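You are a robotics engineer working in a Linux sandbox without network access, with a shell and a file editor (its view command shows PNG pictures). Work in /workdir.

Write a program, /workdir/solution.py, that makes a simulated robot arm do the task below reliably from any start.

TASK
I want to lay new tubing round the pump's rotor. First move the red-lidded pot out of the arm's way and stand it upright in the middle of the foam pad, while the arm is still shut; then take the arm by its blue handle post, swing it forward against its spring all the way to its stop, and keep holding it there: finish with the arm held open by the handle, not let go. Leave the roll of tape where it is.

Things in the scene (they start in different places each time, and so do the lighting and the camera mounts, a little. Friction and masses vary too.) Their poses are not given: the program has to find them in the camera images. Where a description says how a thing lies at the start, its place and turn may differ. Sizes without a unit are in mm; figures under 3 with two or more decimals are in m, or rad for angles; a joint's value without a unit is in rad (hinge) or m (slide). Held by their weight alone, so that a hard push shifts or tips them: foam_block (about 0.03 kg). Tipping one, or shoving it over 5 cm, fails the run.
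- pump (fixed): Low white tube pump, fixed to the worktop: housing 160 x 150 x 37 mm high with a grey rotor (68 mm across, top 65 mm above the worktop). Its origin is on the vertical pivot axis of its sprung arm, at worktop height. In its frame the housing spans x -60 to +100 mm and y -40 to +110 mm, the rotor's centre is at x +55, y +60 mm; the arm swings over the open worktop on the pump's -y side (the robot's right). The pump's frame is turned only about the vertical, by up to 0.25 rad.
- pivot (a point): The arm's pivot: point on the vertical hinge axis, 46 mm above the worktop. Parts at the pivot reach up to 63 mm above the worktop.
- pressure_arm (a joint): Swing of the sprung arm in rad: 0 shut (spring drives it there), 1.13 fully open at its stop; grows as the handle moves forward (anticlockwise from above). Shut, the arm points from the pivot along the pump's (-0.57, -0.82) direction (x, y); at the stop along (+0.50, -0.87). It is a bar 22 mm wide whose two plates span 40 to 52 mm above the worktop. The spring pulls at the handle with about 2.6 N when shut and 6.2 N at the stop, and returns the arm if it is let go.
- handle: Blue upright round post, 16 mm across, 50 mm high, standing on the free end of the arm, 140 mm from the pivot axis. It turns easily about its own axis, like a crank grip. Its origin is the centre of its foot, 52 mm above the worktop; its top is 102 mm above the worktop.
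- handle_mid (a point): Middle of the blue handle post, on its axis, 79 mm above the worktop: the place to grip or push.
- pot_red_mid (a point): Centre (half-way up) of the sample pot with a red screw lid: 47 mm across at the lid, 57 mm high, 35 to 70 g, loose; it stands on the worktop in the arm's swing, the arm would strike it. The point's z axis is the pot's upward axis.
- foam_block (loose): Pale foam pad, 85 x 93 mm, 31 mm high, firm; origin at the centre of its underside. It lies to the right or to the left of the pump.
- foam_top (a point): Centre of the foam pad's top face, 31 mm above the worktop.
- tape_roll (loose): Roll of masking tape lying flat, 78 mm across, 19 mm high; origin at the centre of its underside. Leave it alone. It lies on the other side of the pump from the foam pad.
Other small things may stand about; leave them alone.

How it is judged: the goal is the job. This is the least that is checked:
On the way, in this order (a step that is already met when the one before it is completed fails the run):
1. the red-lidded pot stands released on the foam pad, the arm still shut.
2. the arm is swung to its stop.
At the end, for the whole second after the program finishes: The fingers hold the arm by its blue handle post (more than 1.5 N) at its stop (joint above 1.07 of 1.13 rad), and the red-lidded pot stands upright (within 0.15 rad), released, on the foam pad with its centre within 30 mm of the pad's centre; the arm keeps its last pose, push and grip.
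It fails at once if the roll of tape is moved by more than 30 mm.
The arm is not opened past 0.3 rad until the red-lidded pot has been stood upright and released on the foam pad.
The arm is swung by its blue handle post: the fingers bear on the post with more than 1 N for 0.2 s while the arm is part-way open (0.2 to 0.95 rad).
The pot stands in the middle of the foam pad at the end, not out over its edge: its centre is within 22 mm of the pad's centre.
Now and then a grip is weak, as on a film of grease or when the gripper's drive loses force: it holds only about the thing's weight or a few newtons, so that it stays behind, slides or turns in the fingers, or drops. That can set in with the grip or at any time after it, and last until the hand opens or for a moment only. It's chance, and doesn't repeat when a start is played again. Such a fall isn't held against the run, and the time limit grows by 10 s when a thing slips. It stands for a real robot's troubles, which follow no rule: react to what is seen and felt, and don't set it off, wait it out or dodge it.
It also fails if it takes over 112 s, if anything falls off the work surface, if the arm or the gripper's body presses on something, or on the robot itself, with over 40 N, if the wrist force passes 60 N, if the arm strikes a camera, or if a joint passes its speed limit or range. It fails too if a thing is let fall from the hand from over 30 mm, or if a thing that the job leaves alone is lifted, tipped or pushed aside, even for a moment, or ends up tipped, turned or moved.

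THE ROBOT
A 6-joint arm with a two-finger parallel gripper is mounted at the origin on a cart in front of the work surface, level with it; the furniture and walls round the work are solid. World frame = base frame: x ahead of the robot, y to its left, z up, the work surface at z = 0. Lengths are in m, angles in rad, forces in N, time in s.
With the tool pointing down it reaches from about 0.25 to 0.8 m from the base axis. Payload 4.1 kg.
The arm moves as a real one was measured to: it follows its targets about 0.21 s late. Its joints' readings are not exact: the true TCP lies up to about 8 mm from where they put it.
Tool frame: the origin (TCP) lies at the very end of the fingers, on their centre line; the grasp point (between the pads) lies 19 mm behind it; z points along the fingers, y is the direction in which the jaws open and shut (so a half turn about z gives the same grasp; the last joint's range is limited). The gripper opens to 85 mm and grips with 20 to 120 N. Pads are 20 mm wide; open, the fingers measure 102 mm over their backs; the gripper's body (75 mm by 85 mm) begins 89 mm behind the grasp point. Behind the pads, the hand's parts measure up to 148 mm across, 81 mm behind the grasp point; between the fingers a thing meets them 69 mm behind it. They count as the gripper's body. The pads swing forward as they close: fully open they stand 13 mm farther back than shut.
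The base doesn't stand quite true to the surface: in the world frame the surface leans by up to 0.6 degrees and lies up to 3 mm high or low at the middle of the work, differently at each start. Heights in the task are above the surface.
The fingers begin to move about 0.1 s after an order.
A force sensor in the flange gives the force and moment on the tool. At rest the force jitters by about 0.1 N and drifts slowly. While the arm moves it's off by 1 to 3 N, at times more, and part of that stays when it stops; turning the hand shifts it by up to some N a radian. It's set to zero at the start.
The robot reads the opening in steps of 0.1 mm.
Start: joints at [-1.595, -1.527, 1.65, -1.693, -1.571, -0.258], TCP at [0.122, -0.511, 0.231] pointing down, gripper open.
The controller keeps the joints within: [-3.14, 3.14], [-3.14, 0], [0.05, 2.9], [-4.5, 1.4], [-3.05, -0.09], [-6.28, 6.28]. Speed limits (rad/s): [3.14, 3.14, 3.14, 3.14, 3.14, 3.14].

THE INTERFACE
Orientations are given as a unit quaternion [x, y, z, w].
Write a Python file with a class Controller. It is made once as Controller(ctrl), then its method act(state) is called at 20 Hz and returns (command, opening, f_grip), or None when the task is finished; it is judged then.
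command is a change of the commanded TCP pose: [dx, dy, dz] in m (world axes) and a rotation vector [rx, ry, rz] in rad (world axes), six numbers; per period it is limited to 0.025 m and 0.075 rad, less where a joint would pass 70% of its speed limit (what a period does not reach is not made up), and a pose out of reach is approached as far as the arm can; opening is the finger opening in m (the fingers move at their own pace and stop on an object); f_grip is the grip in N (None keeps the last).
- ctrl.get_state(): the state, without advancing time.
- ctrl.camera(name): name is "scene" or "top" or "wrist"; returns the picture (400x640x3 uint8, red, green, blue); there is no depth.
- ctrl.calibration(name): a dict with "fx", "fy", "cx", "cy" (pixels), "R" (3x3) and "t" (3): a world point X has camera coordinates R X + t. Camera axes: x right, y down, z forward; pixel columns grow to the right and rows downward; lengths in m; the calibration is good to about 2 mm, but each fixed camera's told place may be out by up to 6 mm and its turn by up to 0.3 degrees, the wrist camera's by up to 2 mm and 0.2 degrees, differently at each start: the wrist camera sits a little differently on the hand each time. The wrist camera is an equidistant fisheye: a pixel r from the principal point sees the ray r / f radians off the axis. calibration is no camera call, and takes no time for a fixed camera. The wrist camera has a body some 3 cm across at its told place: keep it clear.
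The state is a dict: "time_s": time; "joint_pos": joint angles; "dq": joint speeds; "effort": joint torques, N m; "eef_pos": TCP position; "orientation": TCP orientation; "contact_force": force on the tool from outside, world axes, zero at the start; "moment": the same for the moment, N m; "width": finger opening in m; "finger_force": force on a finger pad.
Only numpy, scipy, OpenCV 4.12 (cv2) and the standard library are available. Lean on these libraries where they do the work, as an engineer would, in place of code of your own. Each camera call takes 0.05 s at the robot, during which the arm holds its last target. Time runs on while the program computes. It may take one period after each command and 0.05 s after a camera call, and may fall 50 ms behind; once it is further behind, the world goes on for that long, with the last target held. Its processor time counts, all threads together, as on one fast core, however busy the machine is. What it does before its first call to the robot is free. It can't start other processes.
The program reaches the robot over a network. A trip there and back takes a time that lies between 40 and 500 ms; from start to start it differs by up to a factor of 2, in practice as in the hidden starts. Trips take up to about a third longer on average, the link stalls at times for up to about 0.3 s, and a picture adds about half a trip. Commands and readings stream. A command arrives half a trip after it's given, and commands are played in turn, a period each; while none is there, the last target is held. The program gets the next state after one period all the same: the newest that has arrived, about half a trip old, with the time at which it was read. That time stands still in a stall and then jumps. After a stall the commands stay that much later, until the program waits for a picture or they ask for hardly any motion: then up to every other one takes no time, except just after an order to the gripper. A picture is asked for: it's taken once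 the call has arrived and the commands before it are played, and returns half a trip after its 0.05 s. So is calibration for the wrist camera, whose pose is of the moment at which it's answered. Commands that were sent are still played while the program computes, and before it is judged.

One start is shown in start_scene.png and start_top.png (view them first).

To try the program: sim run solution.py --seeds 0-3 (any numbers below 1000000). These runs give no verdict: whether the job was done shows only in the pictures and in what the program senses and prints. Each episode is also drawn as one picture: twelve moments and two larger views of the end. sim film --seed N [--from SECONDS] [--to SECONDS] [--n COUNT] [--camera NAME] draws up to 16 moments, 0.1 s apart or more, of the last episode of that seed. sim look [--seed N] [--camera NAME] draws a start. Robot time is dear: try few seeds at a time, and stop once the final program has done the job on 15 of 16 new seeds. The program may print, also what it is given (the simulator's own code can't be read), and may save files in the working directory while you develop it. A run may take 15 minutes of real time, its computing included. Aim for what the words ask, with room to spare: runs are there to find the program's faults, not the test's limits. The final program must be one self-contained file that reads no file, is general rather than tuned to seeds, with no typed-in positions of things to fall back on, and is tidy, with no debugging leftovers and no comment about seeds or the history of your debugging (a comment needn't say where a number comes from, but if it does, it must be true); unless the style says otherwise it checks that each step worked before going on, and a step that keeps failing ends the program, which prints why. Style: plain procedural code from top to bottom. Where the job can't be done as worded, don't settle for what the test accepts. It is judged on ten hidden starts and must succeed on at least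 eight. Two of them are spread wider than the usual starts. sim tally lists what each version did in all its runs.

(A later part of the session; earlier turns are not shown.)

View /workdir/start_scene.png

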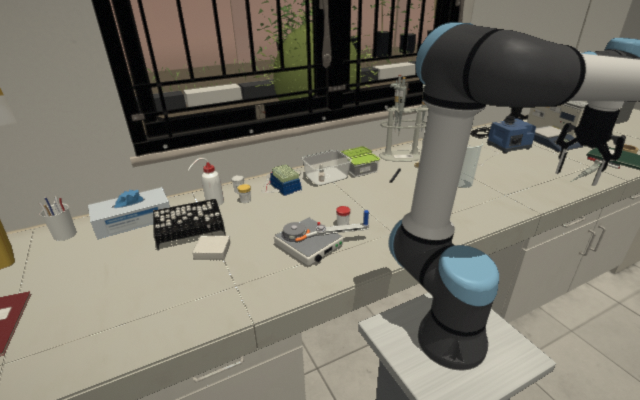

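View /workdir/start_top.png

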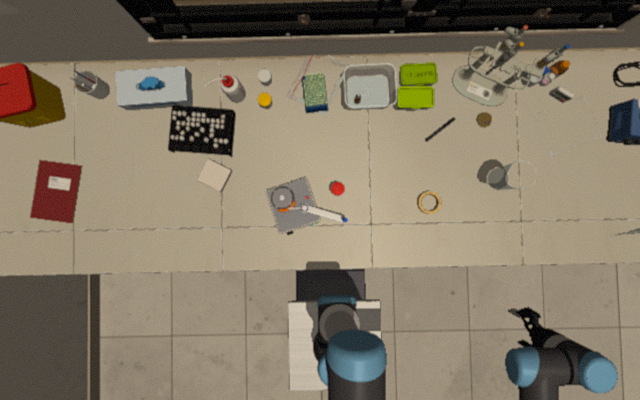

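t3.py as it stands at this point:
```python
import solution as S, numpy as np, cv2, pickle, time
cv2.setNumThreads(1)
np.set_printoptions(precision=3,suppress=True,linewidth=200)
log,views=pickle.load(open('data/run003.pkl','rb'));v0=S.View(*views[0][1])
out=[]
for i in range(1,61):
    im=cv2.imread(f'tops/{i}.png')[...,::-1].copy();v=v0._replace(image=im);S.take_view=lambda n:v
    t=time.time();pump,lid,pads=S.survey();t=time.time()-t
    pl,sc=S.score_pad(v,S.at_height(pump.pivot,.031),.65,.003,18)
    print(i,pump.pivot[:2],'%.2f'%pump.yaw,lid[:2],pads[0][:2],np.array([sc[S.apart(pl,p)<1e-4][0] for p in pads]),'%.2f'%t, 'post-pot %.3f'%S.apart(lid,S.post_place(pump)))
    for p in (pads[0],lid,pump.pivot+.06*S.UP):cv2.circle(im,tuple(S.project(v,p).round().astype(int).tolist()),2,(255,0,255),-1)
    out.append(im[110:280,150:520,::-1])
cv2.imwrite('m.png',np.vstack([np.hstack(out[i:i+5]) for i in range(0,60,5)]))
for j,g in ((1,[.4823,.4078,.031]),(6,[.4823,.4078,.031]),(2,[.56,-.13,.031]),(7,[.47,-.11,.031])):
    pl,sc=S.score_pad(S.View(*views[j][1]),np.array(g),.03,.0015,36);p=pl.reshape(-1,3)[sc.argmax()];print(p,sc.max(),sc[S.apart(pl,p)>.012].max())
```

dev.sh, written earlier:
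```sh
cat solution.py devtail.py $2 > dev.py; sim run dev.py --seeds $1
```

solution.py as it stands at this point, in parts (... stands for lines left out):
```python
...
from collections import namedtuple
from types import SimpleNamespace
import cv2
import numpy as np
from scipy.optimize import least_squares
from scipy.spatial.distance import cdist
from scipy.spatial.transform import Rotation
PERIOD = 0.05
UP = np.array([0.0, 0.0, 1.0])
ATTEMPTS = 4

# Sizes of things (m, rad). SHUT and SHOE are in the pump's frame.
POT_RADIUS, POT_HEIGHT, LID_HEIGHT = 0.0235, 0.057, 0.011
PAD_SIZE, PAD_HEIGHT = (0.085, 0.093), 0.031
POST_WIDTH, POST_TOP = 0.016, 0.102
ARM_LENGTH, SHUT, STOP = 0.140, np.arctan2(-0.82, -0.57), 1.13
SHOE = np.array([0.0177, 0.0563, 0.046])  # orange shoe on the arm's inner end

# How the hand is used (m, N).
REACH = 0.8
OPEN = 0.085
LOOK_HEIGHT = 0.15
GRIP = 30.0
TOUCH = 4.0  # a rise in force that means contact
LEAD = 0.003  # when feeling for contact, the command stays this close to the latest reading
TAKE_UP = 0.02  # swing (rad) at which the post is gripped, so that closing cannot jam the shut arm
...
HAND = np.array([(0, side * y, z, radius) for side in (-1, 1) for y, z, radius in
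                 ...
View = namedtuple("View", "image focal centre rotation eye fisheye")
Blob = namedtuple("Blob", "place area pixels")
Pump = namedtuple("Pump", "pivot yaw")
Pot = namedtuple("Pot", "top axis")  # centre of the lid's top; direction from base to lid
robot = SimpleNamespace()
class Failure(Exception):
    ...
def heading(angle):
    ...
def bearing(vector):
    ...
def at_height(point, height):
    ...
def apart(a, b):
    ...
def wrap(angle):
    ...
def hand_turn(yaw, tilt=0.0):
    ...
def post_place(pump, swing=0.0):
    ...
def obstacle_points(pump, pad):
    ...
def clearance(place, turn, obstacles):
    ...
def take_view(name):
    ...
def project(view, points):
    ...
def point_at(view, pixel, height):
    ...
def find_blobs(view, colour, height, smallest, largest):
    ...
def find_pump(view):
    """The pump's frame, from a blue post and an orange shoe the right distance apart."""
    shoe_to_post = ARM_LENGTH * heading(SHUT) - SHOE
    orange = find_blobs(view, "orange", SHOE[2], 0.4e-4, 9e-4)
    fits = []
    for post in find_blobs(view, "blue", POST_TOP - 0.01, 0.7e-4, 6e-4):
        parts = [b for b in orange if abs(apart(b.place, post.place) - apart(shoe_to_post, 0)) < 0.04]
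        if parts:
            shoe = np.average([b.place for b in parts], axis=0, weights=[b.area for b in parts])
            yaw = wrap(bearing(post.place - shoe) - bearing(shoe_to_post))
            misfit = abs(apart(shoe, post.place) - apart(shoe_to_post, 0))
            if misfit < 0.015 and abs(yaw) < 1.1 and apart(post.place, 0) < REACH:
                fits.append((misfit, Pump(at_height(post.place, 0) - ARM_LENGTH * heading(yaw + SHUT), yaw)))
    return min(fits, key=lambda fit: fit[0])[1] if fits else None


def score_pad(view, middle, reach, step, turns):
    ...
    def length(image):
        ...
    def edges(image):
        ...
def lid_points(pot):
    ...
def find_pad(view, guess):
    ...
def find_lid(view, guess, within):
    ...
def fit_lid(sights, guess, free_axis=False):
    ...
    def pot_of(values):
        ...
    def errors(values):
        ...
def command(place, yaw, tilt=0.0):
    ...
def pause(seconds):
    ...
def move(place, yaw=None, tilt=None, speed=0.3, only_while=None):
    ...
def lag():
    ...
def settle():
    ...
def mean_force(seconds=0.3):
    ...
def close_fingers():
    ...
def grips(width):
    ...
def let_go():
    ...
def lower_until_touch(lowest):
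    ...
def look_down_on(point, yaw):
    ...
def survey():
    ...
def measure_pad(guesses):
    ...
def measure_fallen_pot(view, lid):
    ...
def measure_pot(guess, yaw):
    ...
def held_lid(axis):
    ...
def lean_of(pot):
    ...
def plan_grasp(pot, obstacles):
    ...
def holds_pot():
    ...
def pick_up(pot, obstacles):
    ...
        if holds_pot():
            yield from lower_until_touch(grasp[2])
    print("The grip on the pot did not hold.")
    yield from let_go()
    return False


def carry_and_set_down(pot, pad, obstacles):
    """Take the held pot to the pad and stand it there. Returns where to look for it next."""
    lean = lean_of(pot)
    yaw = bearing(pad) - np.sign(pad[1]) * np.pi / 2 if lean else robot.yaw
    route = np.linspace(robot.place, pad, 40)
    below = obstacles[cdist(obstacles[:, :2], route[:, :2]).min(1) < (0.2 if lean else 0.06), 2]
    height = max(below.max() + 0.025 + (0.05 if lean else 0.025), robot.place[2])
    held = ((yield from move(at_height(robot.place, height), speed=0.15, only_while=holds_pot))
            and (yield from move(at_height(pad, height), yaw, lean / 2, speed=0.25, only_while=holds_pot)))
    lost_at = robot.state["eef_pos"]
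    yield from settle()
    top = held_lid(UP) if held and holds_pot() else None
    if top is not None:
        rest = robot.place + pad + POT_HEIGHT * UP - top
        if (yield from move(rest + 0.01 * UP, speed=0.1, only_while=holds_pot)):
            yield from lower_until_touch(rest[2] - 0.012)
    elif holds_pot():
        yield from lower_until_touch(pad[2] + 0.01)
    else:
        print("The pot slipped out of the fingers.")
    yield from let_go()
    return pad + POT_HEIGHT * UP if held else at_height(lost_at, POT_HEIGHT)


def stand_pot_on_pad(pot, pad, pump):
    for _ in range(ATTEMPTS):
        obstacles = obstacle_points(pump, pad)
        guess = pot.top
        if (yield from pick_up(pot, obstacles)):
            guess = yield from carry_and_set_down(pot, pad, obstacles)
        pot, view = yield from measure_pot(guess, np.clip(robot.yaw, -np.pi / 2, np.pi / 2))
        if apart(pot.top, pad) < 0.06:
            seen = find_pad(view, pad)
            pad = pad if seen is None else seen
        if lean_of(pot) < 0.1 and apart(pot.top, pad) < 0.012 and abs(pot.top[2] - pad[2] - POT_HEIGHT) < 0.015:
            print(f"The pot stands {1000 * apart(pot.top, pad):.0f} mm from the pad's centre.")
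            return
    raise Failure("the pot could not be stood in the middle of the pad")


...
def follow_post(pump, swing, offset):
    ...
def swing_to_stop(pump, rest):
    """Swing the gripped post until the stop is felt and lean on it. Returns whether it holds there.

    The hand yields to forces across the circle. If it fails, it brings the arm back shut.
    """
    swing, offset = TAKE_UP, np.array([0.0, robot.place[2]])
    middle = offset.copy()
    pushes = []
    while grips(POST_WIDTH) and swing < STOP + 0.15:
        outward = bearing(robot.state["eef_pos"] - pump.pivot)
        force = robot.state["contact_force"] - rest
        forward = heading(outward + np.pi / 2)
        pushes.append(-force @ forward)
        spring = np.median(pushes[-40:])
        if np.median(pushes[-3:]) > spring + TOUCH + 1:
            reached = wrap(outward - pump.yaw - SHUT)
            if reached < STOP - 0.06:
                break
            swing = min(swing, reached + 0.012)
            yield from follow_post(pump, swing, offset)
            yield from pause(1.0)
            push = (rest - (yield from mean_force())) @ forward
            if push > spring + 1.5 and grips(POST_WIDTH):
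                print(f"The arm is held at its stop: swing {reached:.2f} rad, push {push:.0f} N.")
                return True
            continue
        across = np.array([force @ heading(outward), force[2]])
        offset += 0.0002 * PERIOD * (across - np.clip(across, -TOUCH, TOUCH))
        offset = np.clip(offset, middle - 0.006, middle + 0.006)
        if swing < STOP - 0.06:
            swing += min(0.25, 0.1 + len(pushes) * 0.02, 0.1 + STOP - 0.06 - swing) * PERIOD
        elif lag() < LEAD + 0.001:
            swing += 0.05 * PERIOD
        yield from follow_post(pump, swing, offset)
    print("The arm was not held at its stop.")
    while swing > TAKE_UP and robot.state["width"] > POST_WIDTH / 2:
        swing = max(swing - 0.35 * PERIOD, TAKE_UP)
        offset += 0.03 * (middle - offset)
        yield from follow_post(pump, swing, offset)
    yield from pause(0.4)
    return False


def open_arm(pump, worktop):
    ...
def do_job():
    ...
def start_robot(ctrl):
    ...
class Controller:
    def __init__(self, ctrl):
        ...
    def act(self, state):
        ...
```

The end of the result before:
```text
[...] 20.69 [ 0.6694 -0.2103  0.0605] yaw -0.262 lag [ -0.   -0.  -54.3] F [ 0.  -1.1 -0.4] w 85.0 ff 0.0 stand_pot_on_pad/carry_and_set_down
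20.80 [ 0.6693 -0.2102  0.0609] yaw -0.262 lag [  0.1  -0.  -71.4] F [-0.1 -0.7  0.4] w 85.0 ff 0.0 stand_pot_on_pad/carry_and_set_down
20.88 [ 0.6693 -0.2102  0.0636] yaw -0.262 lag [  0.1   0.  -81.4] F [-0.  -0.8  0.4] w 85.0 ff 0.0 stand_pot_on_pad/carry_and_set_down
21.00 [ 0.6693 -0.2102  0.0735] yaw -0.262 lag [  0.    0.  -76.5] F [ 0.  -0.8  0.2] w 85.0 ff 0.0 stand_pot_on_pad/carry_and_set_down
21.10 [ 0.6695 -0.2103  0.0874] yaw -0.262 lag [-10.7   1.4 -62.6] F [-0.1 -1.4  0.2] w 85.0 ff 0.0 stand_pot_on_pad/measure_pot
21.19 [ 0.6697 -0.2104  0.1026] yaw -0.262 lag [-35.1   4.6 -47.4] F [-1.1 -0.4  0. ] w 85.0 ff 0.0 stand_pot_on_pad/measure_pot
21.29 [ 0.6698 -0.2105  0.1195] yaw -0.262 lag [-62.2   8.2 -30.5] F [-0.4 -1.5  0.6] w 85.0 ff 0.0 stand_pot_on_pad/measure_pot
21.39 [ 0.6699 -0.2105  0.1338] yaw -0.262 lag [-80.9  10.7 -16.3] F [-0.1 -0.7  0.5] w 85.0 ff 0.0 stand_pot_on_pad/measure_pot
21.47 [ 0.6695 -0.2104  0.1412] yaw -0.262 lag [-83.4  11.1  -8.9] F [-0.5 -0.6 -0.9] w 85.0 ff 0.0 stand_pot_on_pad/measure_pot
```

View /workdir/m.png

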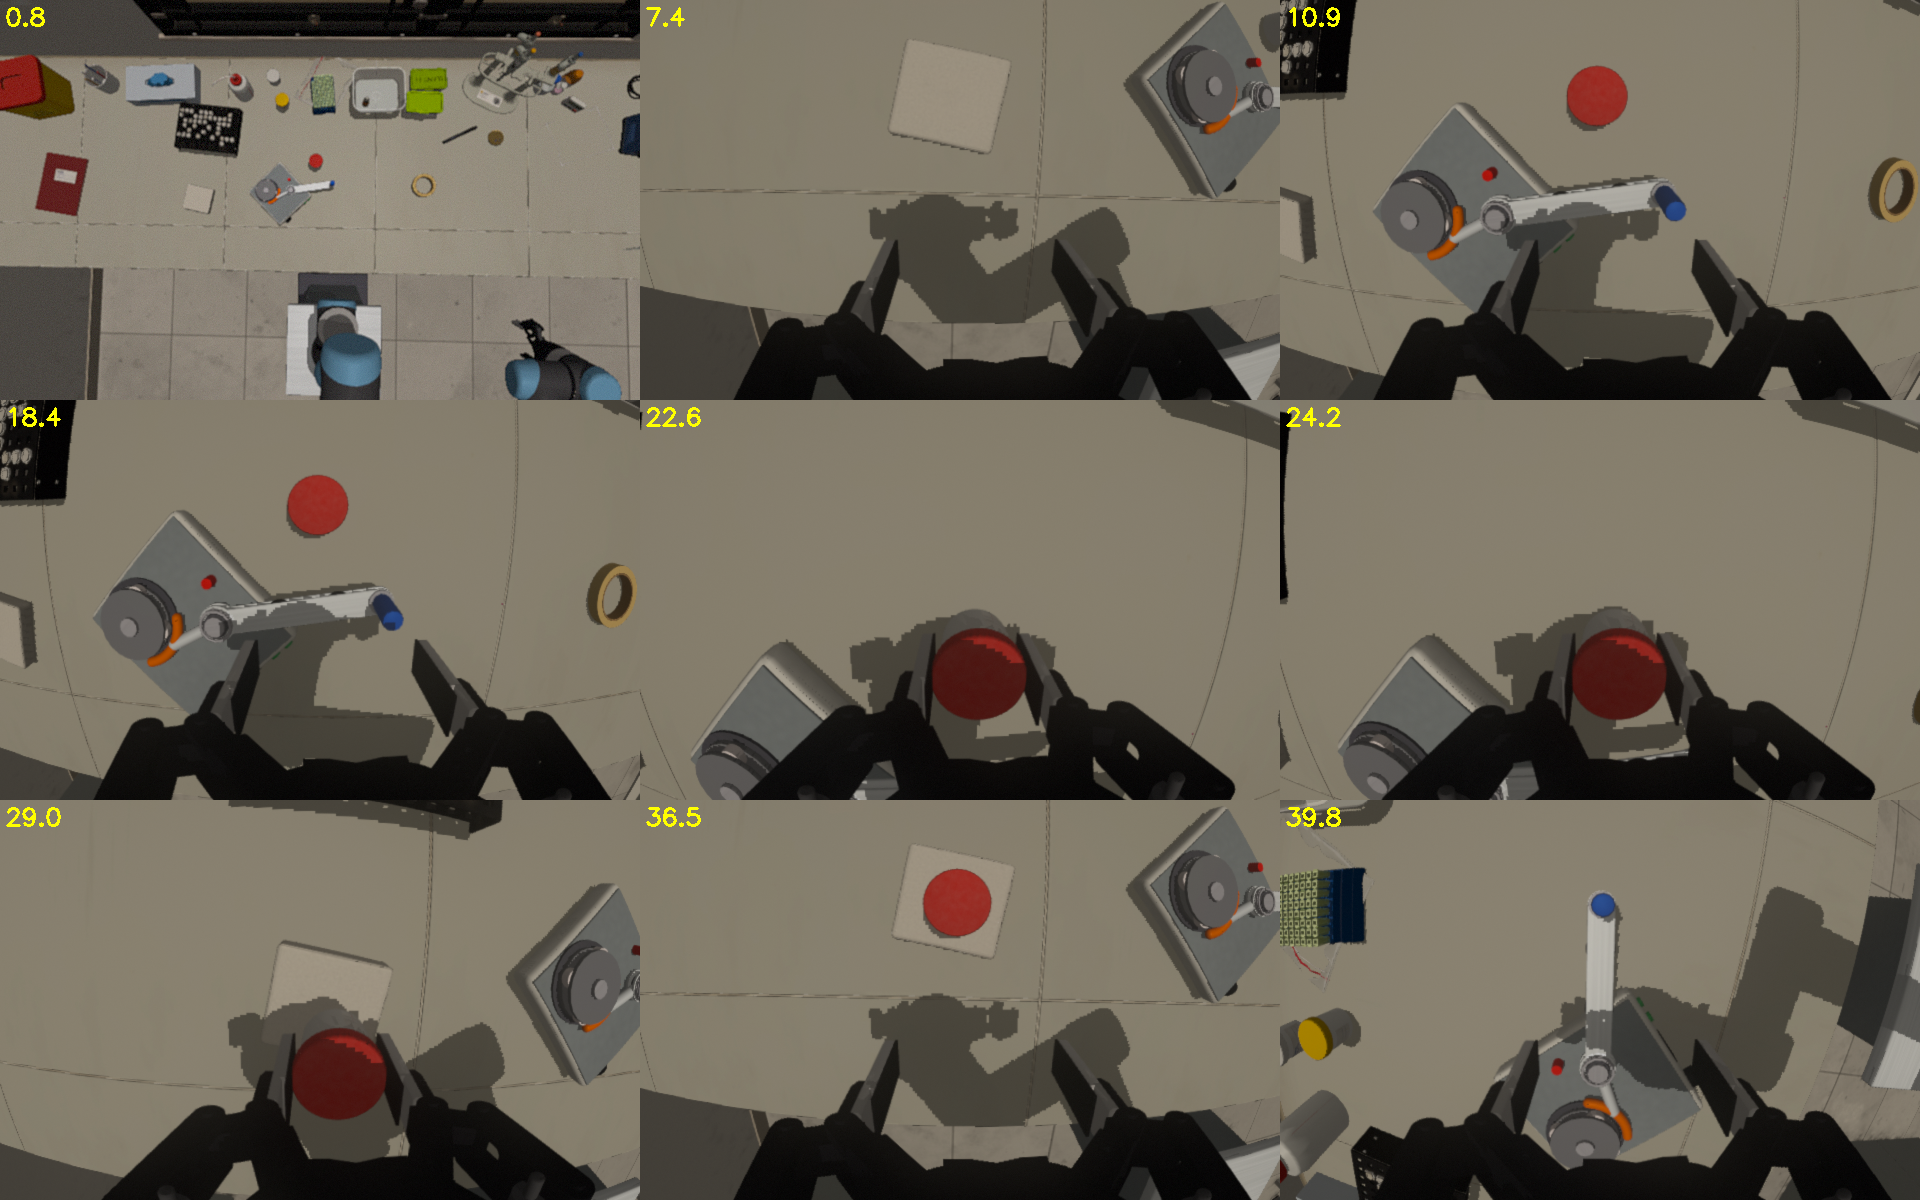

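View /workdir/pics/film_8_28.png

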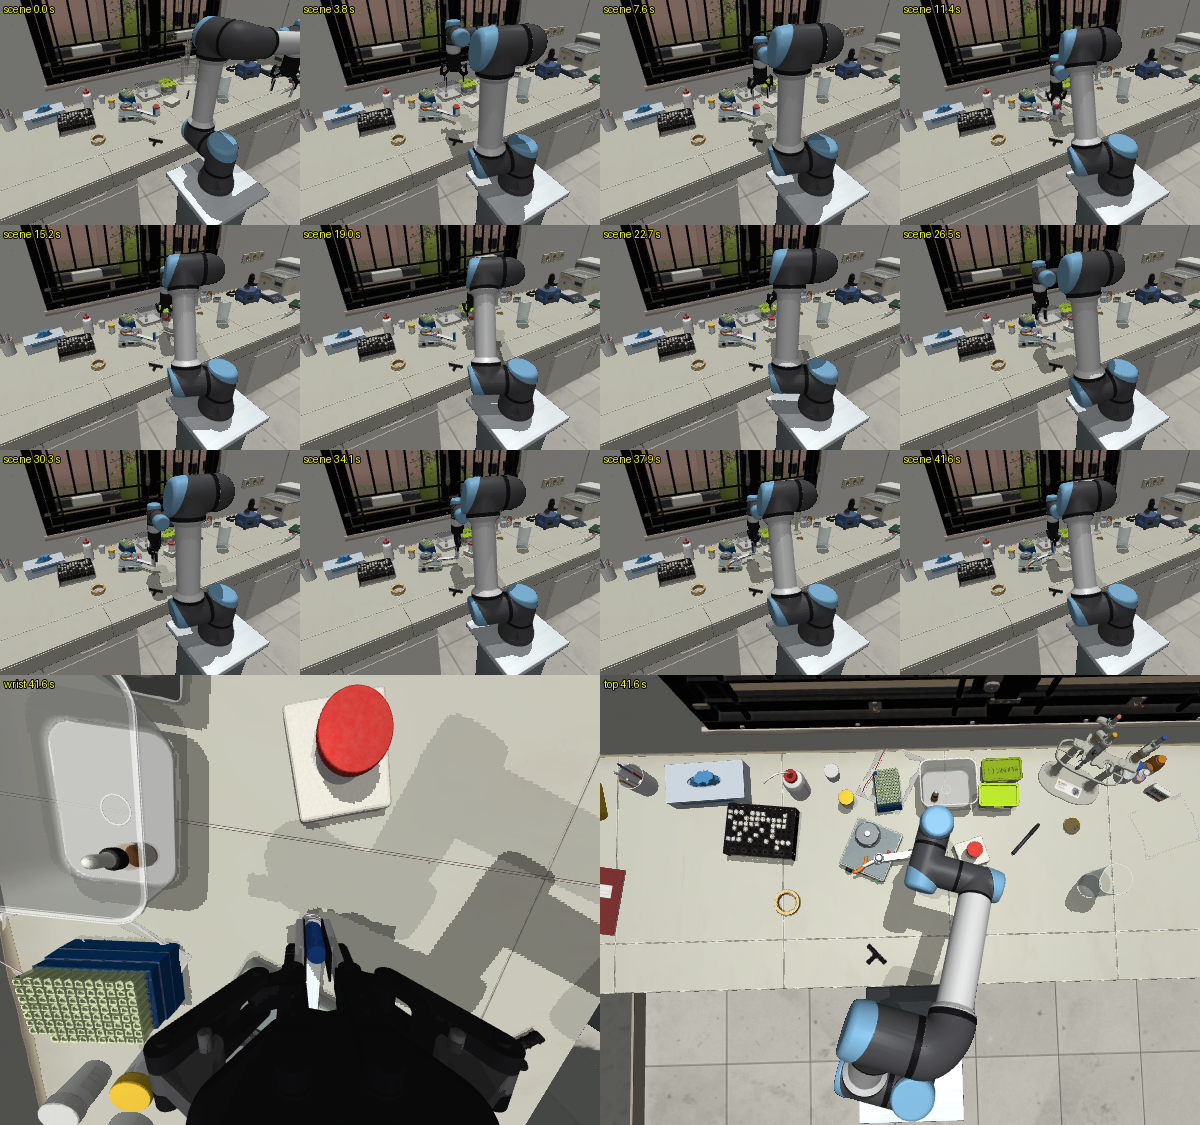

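```bash
cd /workdir; cat > t4.py <<'E'
import solution as S, numpy as np, cv2, pickle,sys
np.set_printoptions(precision=4,suppress=True,linewidth=200)
outs=[]
for r,j,w in (('003',7,0),('004',-1,.004),('005',-1,.008),('006',-1,.003),('007',-1,.002)):
    log,views=pickle.load(open(f'data/run{r}.pkl','rb'));v=S.View(*views[j][1]);p=S.find_pump(v)
    a=p.yaw+S.SHUT;t=np.arange(-150,150)*.00025;u=np.arange(-400,700)*.00025
    g=p.pivot+u[:,None,None]*S.heading(a)+t[None,:,None]*S.heading(a+np.pi/2)+(.060+w)*S.UP
    im=cv2.remap(v.image,S.project(v,g).astype(np.float32),None,cv2.INTER_CUBIC)[...,::-1].copy()
    cv2.line(im,(150,0),(150,1100),(0,255,0),1);cv2.line(im,(0,400),(300,400),(0,255,0),1);cv2.line(im,(0,960),(300,960),(0,255,0),1);outs.append(im)
    print([(b.place,round(b.area*1e6)) for b in S.find_blobs(v,'orange',.046,4e-5,9e-4)])
cv2.imwrite('m.png',np.hstack(outs))
E
python3 t4.py
```

View /workdir/m.png

```text
[(array([0.5714, 0.0388, 0.046 ]), 243), (array([0.5616, 0.0746, 0.046 ]), 283)]
[(array([0.6937, 0.0978, 0.046 ]), 249), (array([0.701 , 0.1351, 0.046 ]), 296)]
[(array([0.6284, 0.1572, 0.046 ]), 240), (array([0.6131, 0.1928, 0.046 ]), 289)]
[(array([0.6392, 0.0624, 0.046 ]), 234), (array([0.6435, 0.0999, 0.046 ]), 280)]
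[(array([0.5367, 0.191 , 0.046 ]), 231), (array([0.505 , 0.2114, 0.046 ]), 274)]
```

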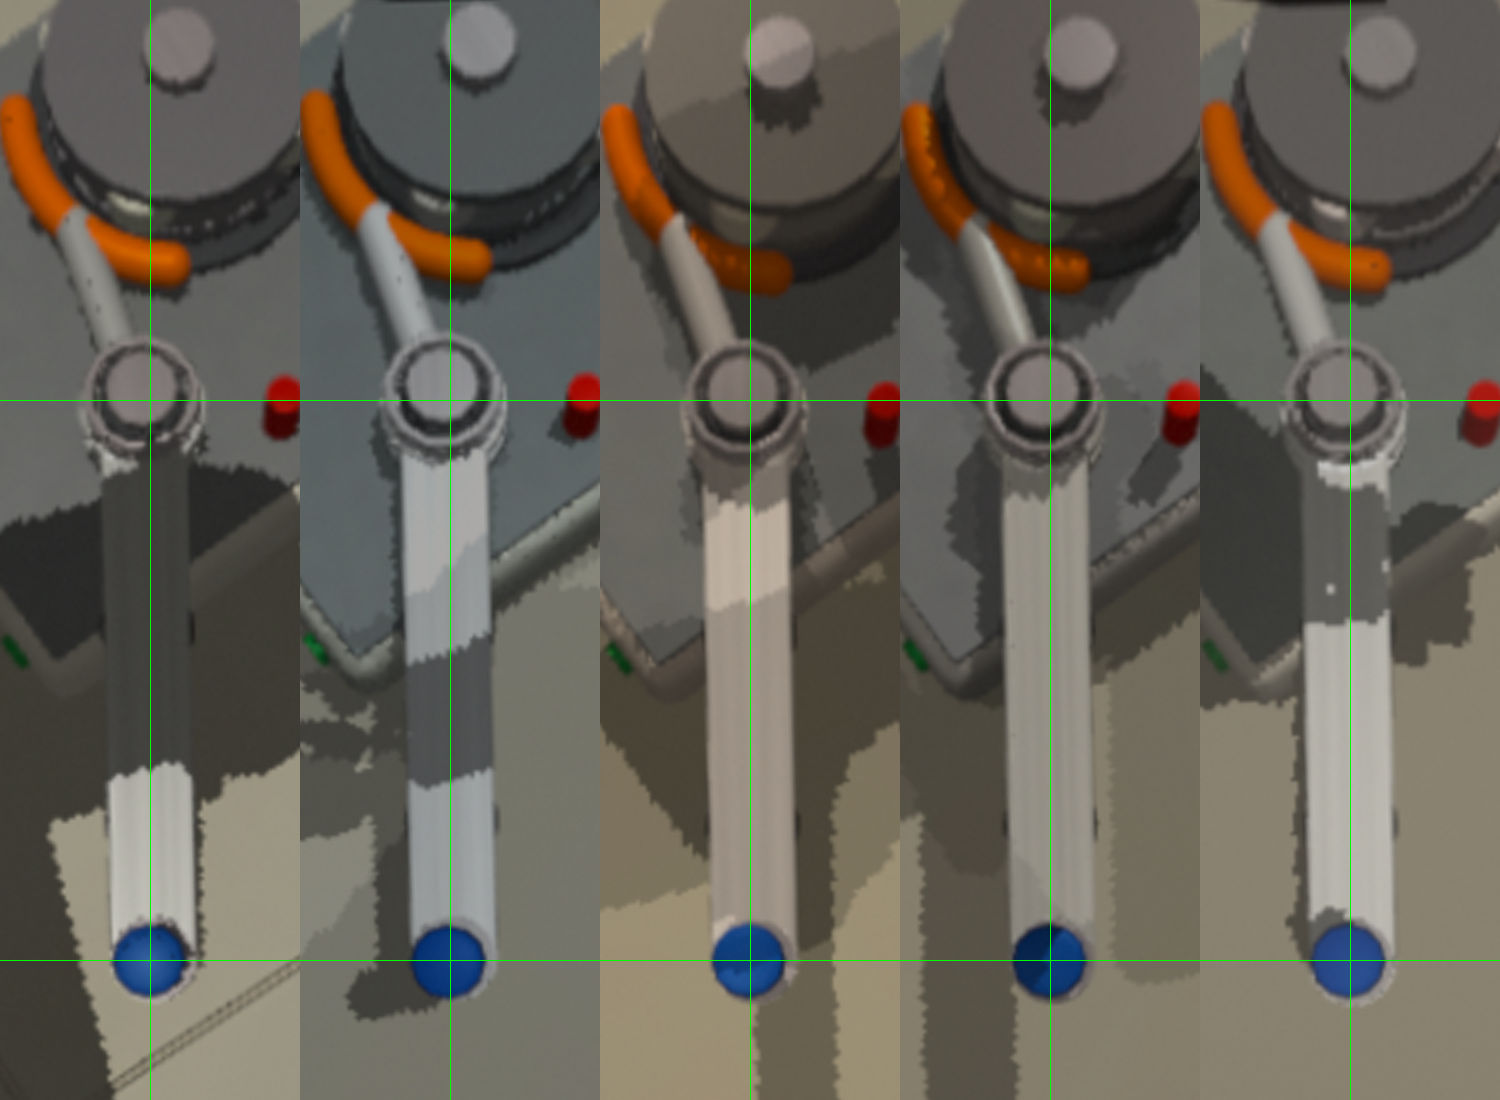

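```bash
cd /workdir; cat > t5.py <<'E'
import solution as S, numpy as np, cv2, pickle,sys
from scipy.spatial.transform import Rotation as R
np.set_printoptions(precision=4,suppress=True,linewidth=200)
for r,j,w in (('003',7,0),('004',-1,.004),('005',-1,.008),('006',-1,.003),('007',-1,.002)):
    log,views=pickle.load(open(f'data/run{r}.pkl','rb'));v=S.View(*views[j][1]);p=S.find_pump(v)
    post=S.post_place(p);yaw=p.yaw+.017;piv=post-.14*S.heading(yaw+S.SHUT)
    px=np.vstack([b.pixels for b in S.find_blobs(v,'orange',.046,4e-5,9e-4)])
    c=S.point_at(v,np.array(cv2.minAreaRect(px)[0]),.046+w)
    print(R.from_euler('z',-yaw).apply(c-piv),yaw)
E
python3 t5.py
```

```text
[0.021 0.054 0.046] 0.014573539896886797
[0.0221 0.0549 0.05  ] -0.44150785280511584
[0.0204 0.0521 0.054 ] 0.1568369249052909
[0.0205 0.0527 0.049 ] -0.36342408214753863
[0.0208 0.0527 0.048 ] 0.7478408652870666
```

```bash
cd /workdir; python3 - <<'E'
s=open('solution.py').read()
s=s.replace("SHOE = np.array([0.0177, 0.0563, 0.046])  # orange shoe on the arm's inner end","SHOE = np.array([0.021, 0.0533, 0.046])  # middle of the orange shoe on the arm's inner end")
s=s.replace("shoe = np.average([b.place for b in parts], axis=0, weights=[b.area for b in parts])","middle = cv2.minAreaRect(np.vstack([part.pixels for part in parts]))[0]\n            shoe = point_at(view, np.array(middle), SHOE[2])")
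s=s.replace("elif lag() < LEAD + 0.001:","elif lag() < LEAD:")
open('solution.py','w').write(s)
E
cat > drop.py <<'E'
_act3 = Controller.act
_d = SimpleNamespace(start=None, n=0)
def _act4(self, state):
    out = _act3(self, state)
    if out is not None and "carry_and_set_down" in _log[-1][4] and _d.n < 7:
        if _d.start is None:
            _d.start = robot.place.copy(); _d.far = 0.05 + (abs(robot.place[0]) * 1e5 % 1) * 0.2
        if _d.n or apart(robot.place, _d.start) > _d.far:
            if not _d.n: print("FORCED DROP", state["time_s"], robot.place)
            _d.n += 1; out = out[0], 0.052, out[2]
    return out
Controller.act = _act4
E
python3 t3.py | head -8; sh dev.sh 3,8,9,11 drop.py
```

```text
1 [0.592 0.055] -0.13 [ 0.599 -0.081] [ 0.595 -0.293] [0.499 0.171 0.162 0.152] 0.59 post-pot 0.106
2 [0.553 0.065] -0.41 [ 0.532 -0.067] [0.535 0.437] [0.405 0.255 0.225 0.149] 0.66 post-pot 0.114
3 [0.543 0.004] 0.05 [ 0.563 -0.129] [0.483 0.409] [0.378 0.157 0.148 0.143] 0.59 post-pot 0.095
4 [0.561 0.163] -0.12 [0.578 0.023] [ 0.492 -0.32 ] [0.468 0.21  0.173 0.162] 0.62 post-pot 0.117
5 [0.499 0.171] 0.39 [0.561 0.05 ] [0.364 0.414] [0.353 0.18  0.168 0.159] 0.67 post-pot 0.093
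6 [ 0.574 -0.066] 0.05 [ 0.628 -0.194] [0.43  0.354] [0.374 0.182 0.181 0.166] 0.62 post-pot 0.128
7 [0.566 0.209] 0.14 [0.609 0.092] [ 0.593 -0.316] [0.42  0.207 0.139 0.138] 0.54 post-pot 0.106
8 [0.517 0.081] 0.23 [ 0.589 -0.042] [0.448 0.366] [0.349 0.151 0.149 0.146] 0.50 post-pot 0.124
seed 3: ran (60.77 s, 0.23 s of it while the program computed)
  peaks (forces smoothed over 0.04 s; joint_speed as a share of its limit): {'wrist_N': 22.51, 'joint_speed': 0.34}
  printed:
       Pump(pivot=array([0.5429, 0.0043, 0.    ]), yaw=np.float64(0.05271599287166717))
      pad [0.4829 0.4093 0.031 ] [0.4949 0.4138 0.031 ] 0.78
      grasp [ 0.5633 -0.1292  0.0245] 0.00 -0.00 room 0.039
      10.7 lid [ 0.5665 -0.1315  0.0562] [0. 0. 1.] 0.23 area 17.3
      grasp [ 0.5665 -0.1315  0.0237] 0.00 -0.00 room 0.039
      14.8 lid [ 0.5666 -0.1323  0.0584] [0. 0. 1.] 0.72 area 18.7
      16.3 lid [ 0.5663 -0.1322  0.0699] [0. 0. 1.] 0.69 area 18.6
    FORCED DROP 18.5667 [0.5363 0.0986 0.115 ]
    The pot slipped out of the fingers.
      25.9 lid [0.5396 0.08   0.0944] [0. 0. 1.] 0.25 area 22.9
      grasp [0.5396 0.08   0.0619] -0.39 -0.00 room 0.026
      29.7 lid [0.5379 0.0798 0.0942] [0. 0. 1.] 0.79 area 18.1
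      31.3 lid [0.5377 0.0799 0.1058] [0. 0. 1.] 0.78 area 18.0
      35.0 lid [0.4928 0.4138 0.1463] [0. 0. 1.] 0.83 area 17.8
      41.8 lid [0.496  0.4125 0.0876] [0. 0. 1.] 0.19 area 17.4
      pad [0.4949 0.4138 0.0302] [0.4949 0.4183 0.0302] 0.75
    The pot stands 6 mm from the pad's centre.
       Pump(pivot=array([0.5457, 0.0025, 0.    ]), yaw=np.float64(0.015104132212342414))
    The arm is held at its stop: swing 1.17 rad, push 15 N.
    saved data/run008.pkl
seed 8: ran (73.33 s, 0.5 s of it while the program computed)
  peaks (forces smoothed over 0.04 s; joint_speed as a share of its limit): {'wrist_N': 27.29, 'joint_speed': 0.45}
  printed:
       Pump(pivot=array([0.5314, 0.0718, 0.    ]), yaw=np.float64(0.2064839756375445))
      pad [0.4654 0.3538 0.031 ] [0.4714 0.3628 0.031 ] 0.78
      grasp [ 0.6021 -0.0531  0.0245] 0.00 -0.00 room 0.042
      10.5 lid [ 0.6069 -0.0576  0.0589] [0. 0. 1.] 0.25 area 17.6
      grasp [ 0.6069 -0.0576  0.0264] 0.00 -0.00 room 0.043
      14.7 lid [ 0.6069 -0.0578  0.061 ] [0. 0. 1.] 0.68 area 18.6
      16.4 lid [ 0.6067 -0.0577  0.0726] [0. 0. 1.] 0.67 area 18.5
    FORCED DROP 18.0917 [0.5717 0.0514 0.115 ]
    The pot slipped out of the fingers.
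      26.4 lid [ 0.6635 -0.1028 -0.0306] [0. 0. 1.] 6.40 area 5.4
      30.4 lid [ 0.6598 -0.1058  0.0267] [-0.1828 -0.9791  0.0894] 0.70 area 8.8
      grasp [ 0.6622 -0.0927  0.0177] 1.39 -0.74 room 0.109
      36.9 lid [ 0.6602 -0.1027  0.0298] [-0.1828 -0.9791  0.0894] 0.48 area 11.0
      38.6 lid [ 0.6601 -0.1028  0.0415] [-0.1828 -0.9791  0.0894] 0.45 area 11.0
      45.3 lid [0.4789 0.3534 0.1886] [0. 0. 1.] 0.42 area 8.1
      54.2 lid [0.4714 0.3646 0.0893] [0. 0. 1.] 0.25 area 17.2
      pad [0.4714 0.3628 0.0329] [0.4684 0.3583 0.0329] 0.78
    The pot stands 7 mm from the pad's centre.
       Pump(pivot=array([0.5361, 0.0672, 0.    ]), yaw=np.float64(0.17294740452708002))
    The arm is held at its stop: swing 1.16 rad, push 15 N.
    saved data/run010.pkl
seed 9: ran (67.62 s, 0.3 s of it while the program computed)
  peaks (forces smoothed over 0.04 s; joint_speed as a share of its limit): {'wrist_N': 6.2, 'joint_speed': 0.28}
  printed:
       Pump(pivot=array([ 0.4994, -0.0127,  0.    ]), yaw=np.float64(0.17017961227793243))
      pad [0.4634 0.4343 0.031 ] [0.4589 0.4298 0.031 ] 0.81
      grasp [ 0.5572 -0.1277  0.0245] -0.13 -0.00 room 0.030
      11.0 lid [ 0.5542 -0.1387  0.0568] [0. 0. 1.] 0.25 area 17.4
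      grasp [ 0.5542 -0.1387  0.0243] -0.13 -0.00 room 0.030
      15.1 lid [ 0.5529 -0.1404  0.0592] [0. 0. 1.] 0.44 area 18.6
      16.8 lid [ 0.5527 -0.1402  0.071 ] [0. 0. 1.] 0.40 area 18.5
    FORCED DROP 18.7417 [0.5264 0.027  0.115 ]
    The pot slipped out of the fingers.
      26.3 lid [ 0.5257  0.189  -0.0571] [0. 0. 1.] 6.02 area 4.5
      30.4 lid [0.5248 0.1918 0.0237] [ 0.1025  0.9921 -0.073 ] 2.48 area 4.5
      32.2 lid [ 0.5244  0.1883 -0.0475] [0. 0. 1.] 6.51 area 4.6
      36.3 lid [0.5247 0.1838 0.0228] [-0.112  -0.9889 -0.0978] 2.04 area 4.4
      38.3 lid [ 0.5244  0.188  -0.0505] [0. 0. 1.] 6.35 area 4.6
      42.4 lid [0.5246 0.1917 0.0237] [ 0.1047  0.9923 -0.0665] 2.04 area 4.5
      44.1 lid [ 0.5262  0.1881 -0.0604] [0. 0. 1.] 6.04 area 4.5
      48.3 lid [0.5247 0.1916 0.0236] [ 0.0868  0.9941 -0.0643] 2.49 area 4.5
      50.1 lid [ 0.5247  0.1882 -0.0472] [0. 0. 1.] 6.59 area 4.6
      54.2 lid [0.5246 0.1839 0.0228] [-0.1222 -0.9868 -0.1061] 2.03 area 4.5
      56.0 lid [ 0.5245  0.188  -0.0505] [0. 0. 1.] 6.31 area 4.6
      60.2 lid [0.5244 0.1918 0.0234] [ 0.1016  0.9929 -0.0625] 2.05 area 4.6
      62.1 lid [ 0.5261  0.188  -0.0604] [0. 0. 1.] 6.03 area 4.5
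      66.2 lid [0.5246 0.1916 0.0235] [ 0.087   0.9941 -0.0643] 2.48 area 4.6
    Stopped: the pot's pose could not be measured
    saved data/run011.pkl
seed 11: ran (70.84 s, 0.49 s of it while the program computed)
  peaks (forces smoothed over 0.04 s; joint_speed as a share of its limit): {'wrist_N': 23.07, 'joint_speed': 0.41}
  printed:
       Pump(pivot=array([ 0.5593, -0.0228,  0.    ]), yaw=np.float64(-0.10694588035117825))
      pad [ 0.5323 -0.4278  0.031 ] [ 0.5398 -0.4413  0.031 ] 0.86
      grasp [ 0.5615 -0.1465  0.0245] 0.00 -0.00 room 0.028
      9.2 lid [ 0.5711 -0.1542  0.0557] [0. 0. 1.] 0.24 area 17.2
      grasp [ 0.5711 -0.1542  0.0232] 0.00 -0.00 room 0.028
      13.6 lid [ 0.5713 -0.1558  0.0582] [0. 0. 1.] 0.74 area 18.7
      15.4 lid [ 0.5711 -0.1557  0.0698] [0. 0. 1.] 0.73 area 18.6
    FORCED DROP 16.4417 [ 0.5613 -0.2436  0.0797]
    The pot slipped out of the fingers.
      23.8 lid [ 0.5861 -0.3246 -0.0302] [0. 0. 1.] 6.22 area 5.8
      28.1 lid [ 0.5875 -0.3301  0.0258] [ 0.2344 -0.9677  0.0931] 0.80 area 8.8
      grasp [ 0.5843 -0.3172  0.0167] 1.81 -0.74 room 0.021
      34.7 lid [ 0.5878 -0.3265  0.028 ] [ 0.2344 -0.9677  0.0931] 0.38 area 10.9
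      36.5 lid [ 0.5878 -0.3264  0.0395] [ 0.2344 -0.9677  0.0931] 0.40 area 10.9
      41.4 lid [ 0.5468 -0.4347  0.1403] [0. 0. 1.] 0.40 area 7.9
      49.3 lid [ 0.5393 -0.4412  0.0866] [0. 0. 1.] 0.20 area 17.4
      pad [ 0.5398 -0.4413  0.0297] [ 0.5428 -0.4383  0.0297] 0.86
    The pot stands 4 mm from the pad's centre.
       Pump(pivot=array([ 0.5683, -0.0272,  0.    ]), yaw=np.float64(-0.13206173404759225))
    The arm is held at its stop: swing 1.16 rad, push 15 N.
    saved data/run009.pkl
seed 3 drawn, picture: /workdir/pics/film_12_3.png
seed 8 drawn, picture: /workdir/pics/film_12_8.png
seed 9 drawn, picture: /workdir/pics/film_12_9.png
seed 11 drawn, picture: /workdir/pics/film_12_11.png
4 run
```

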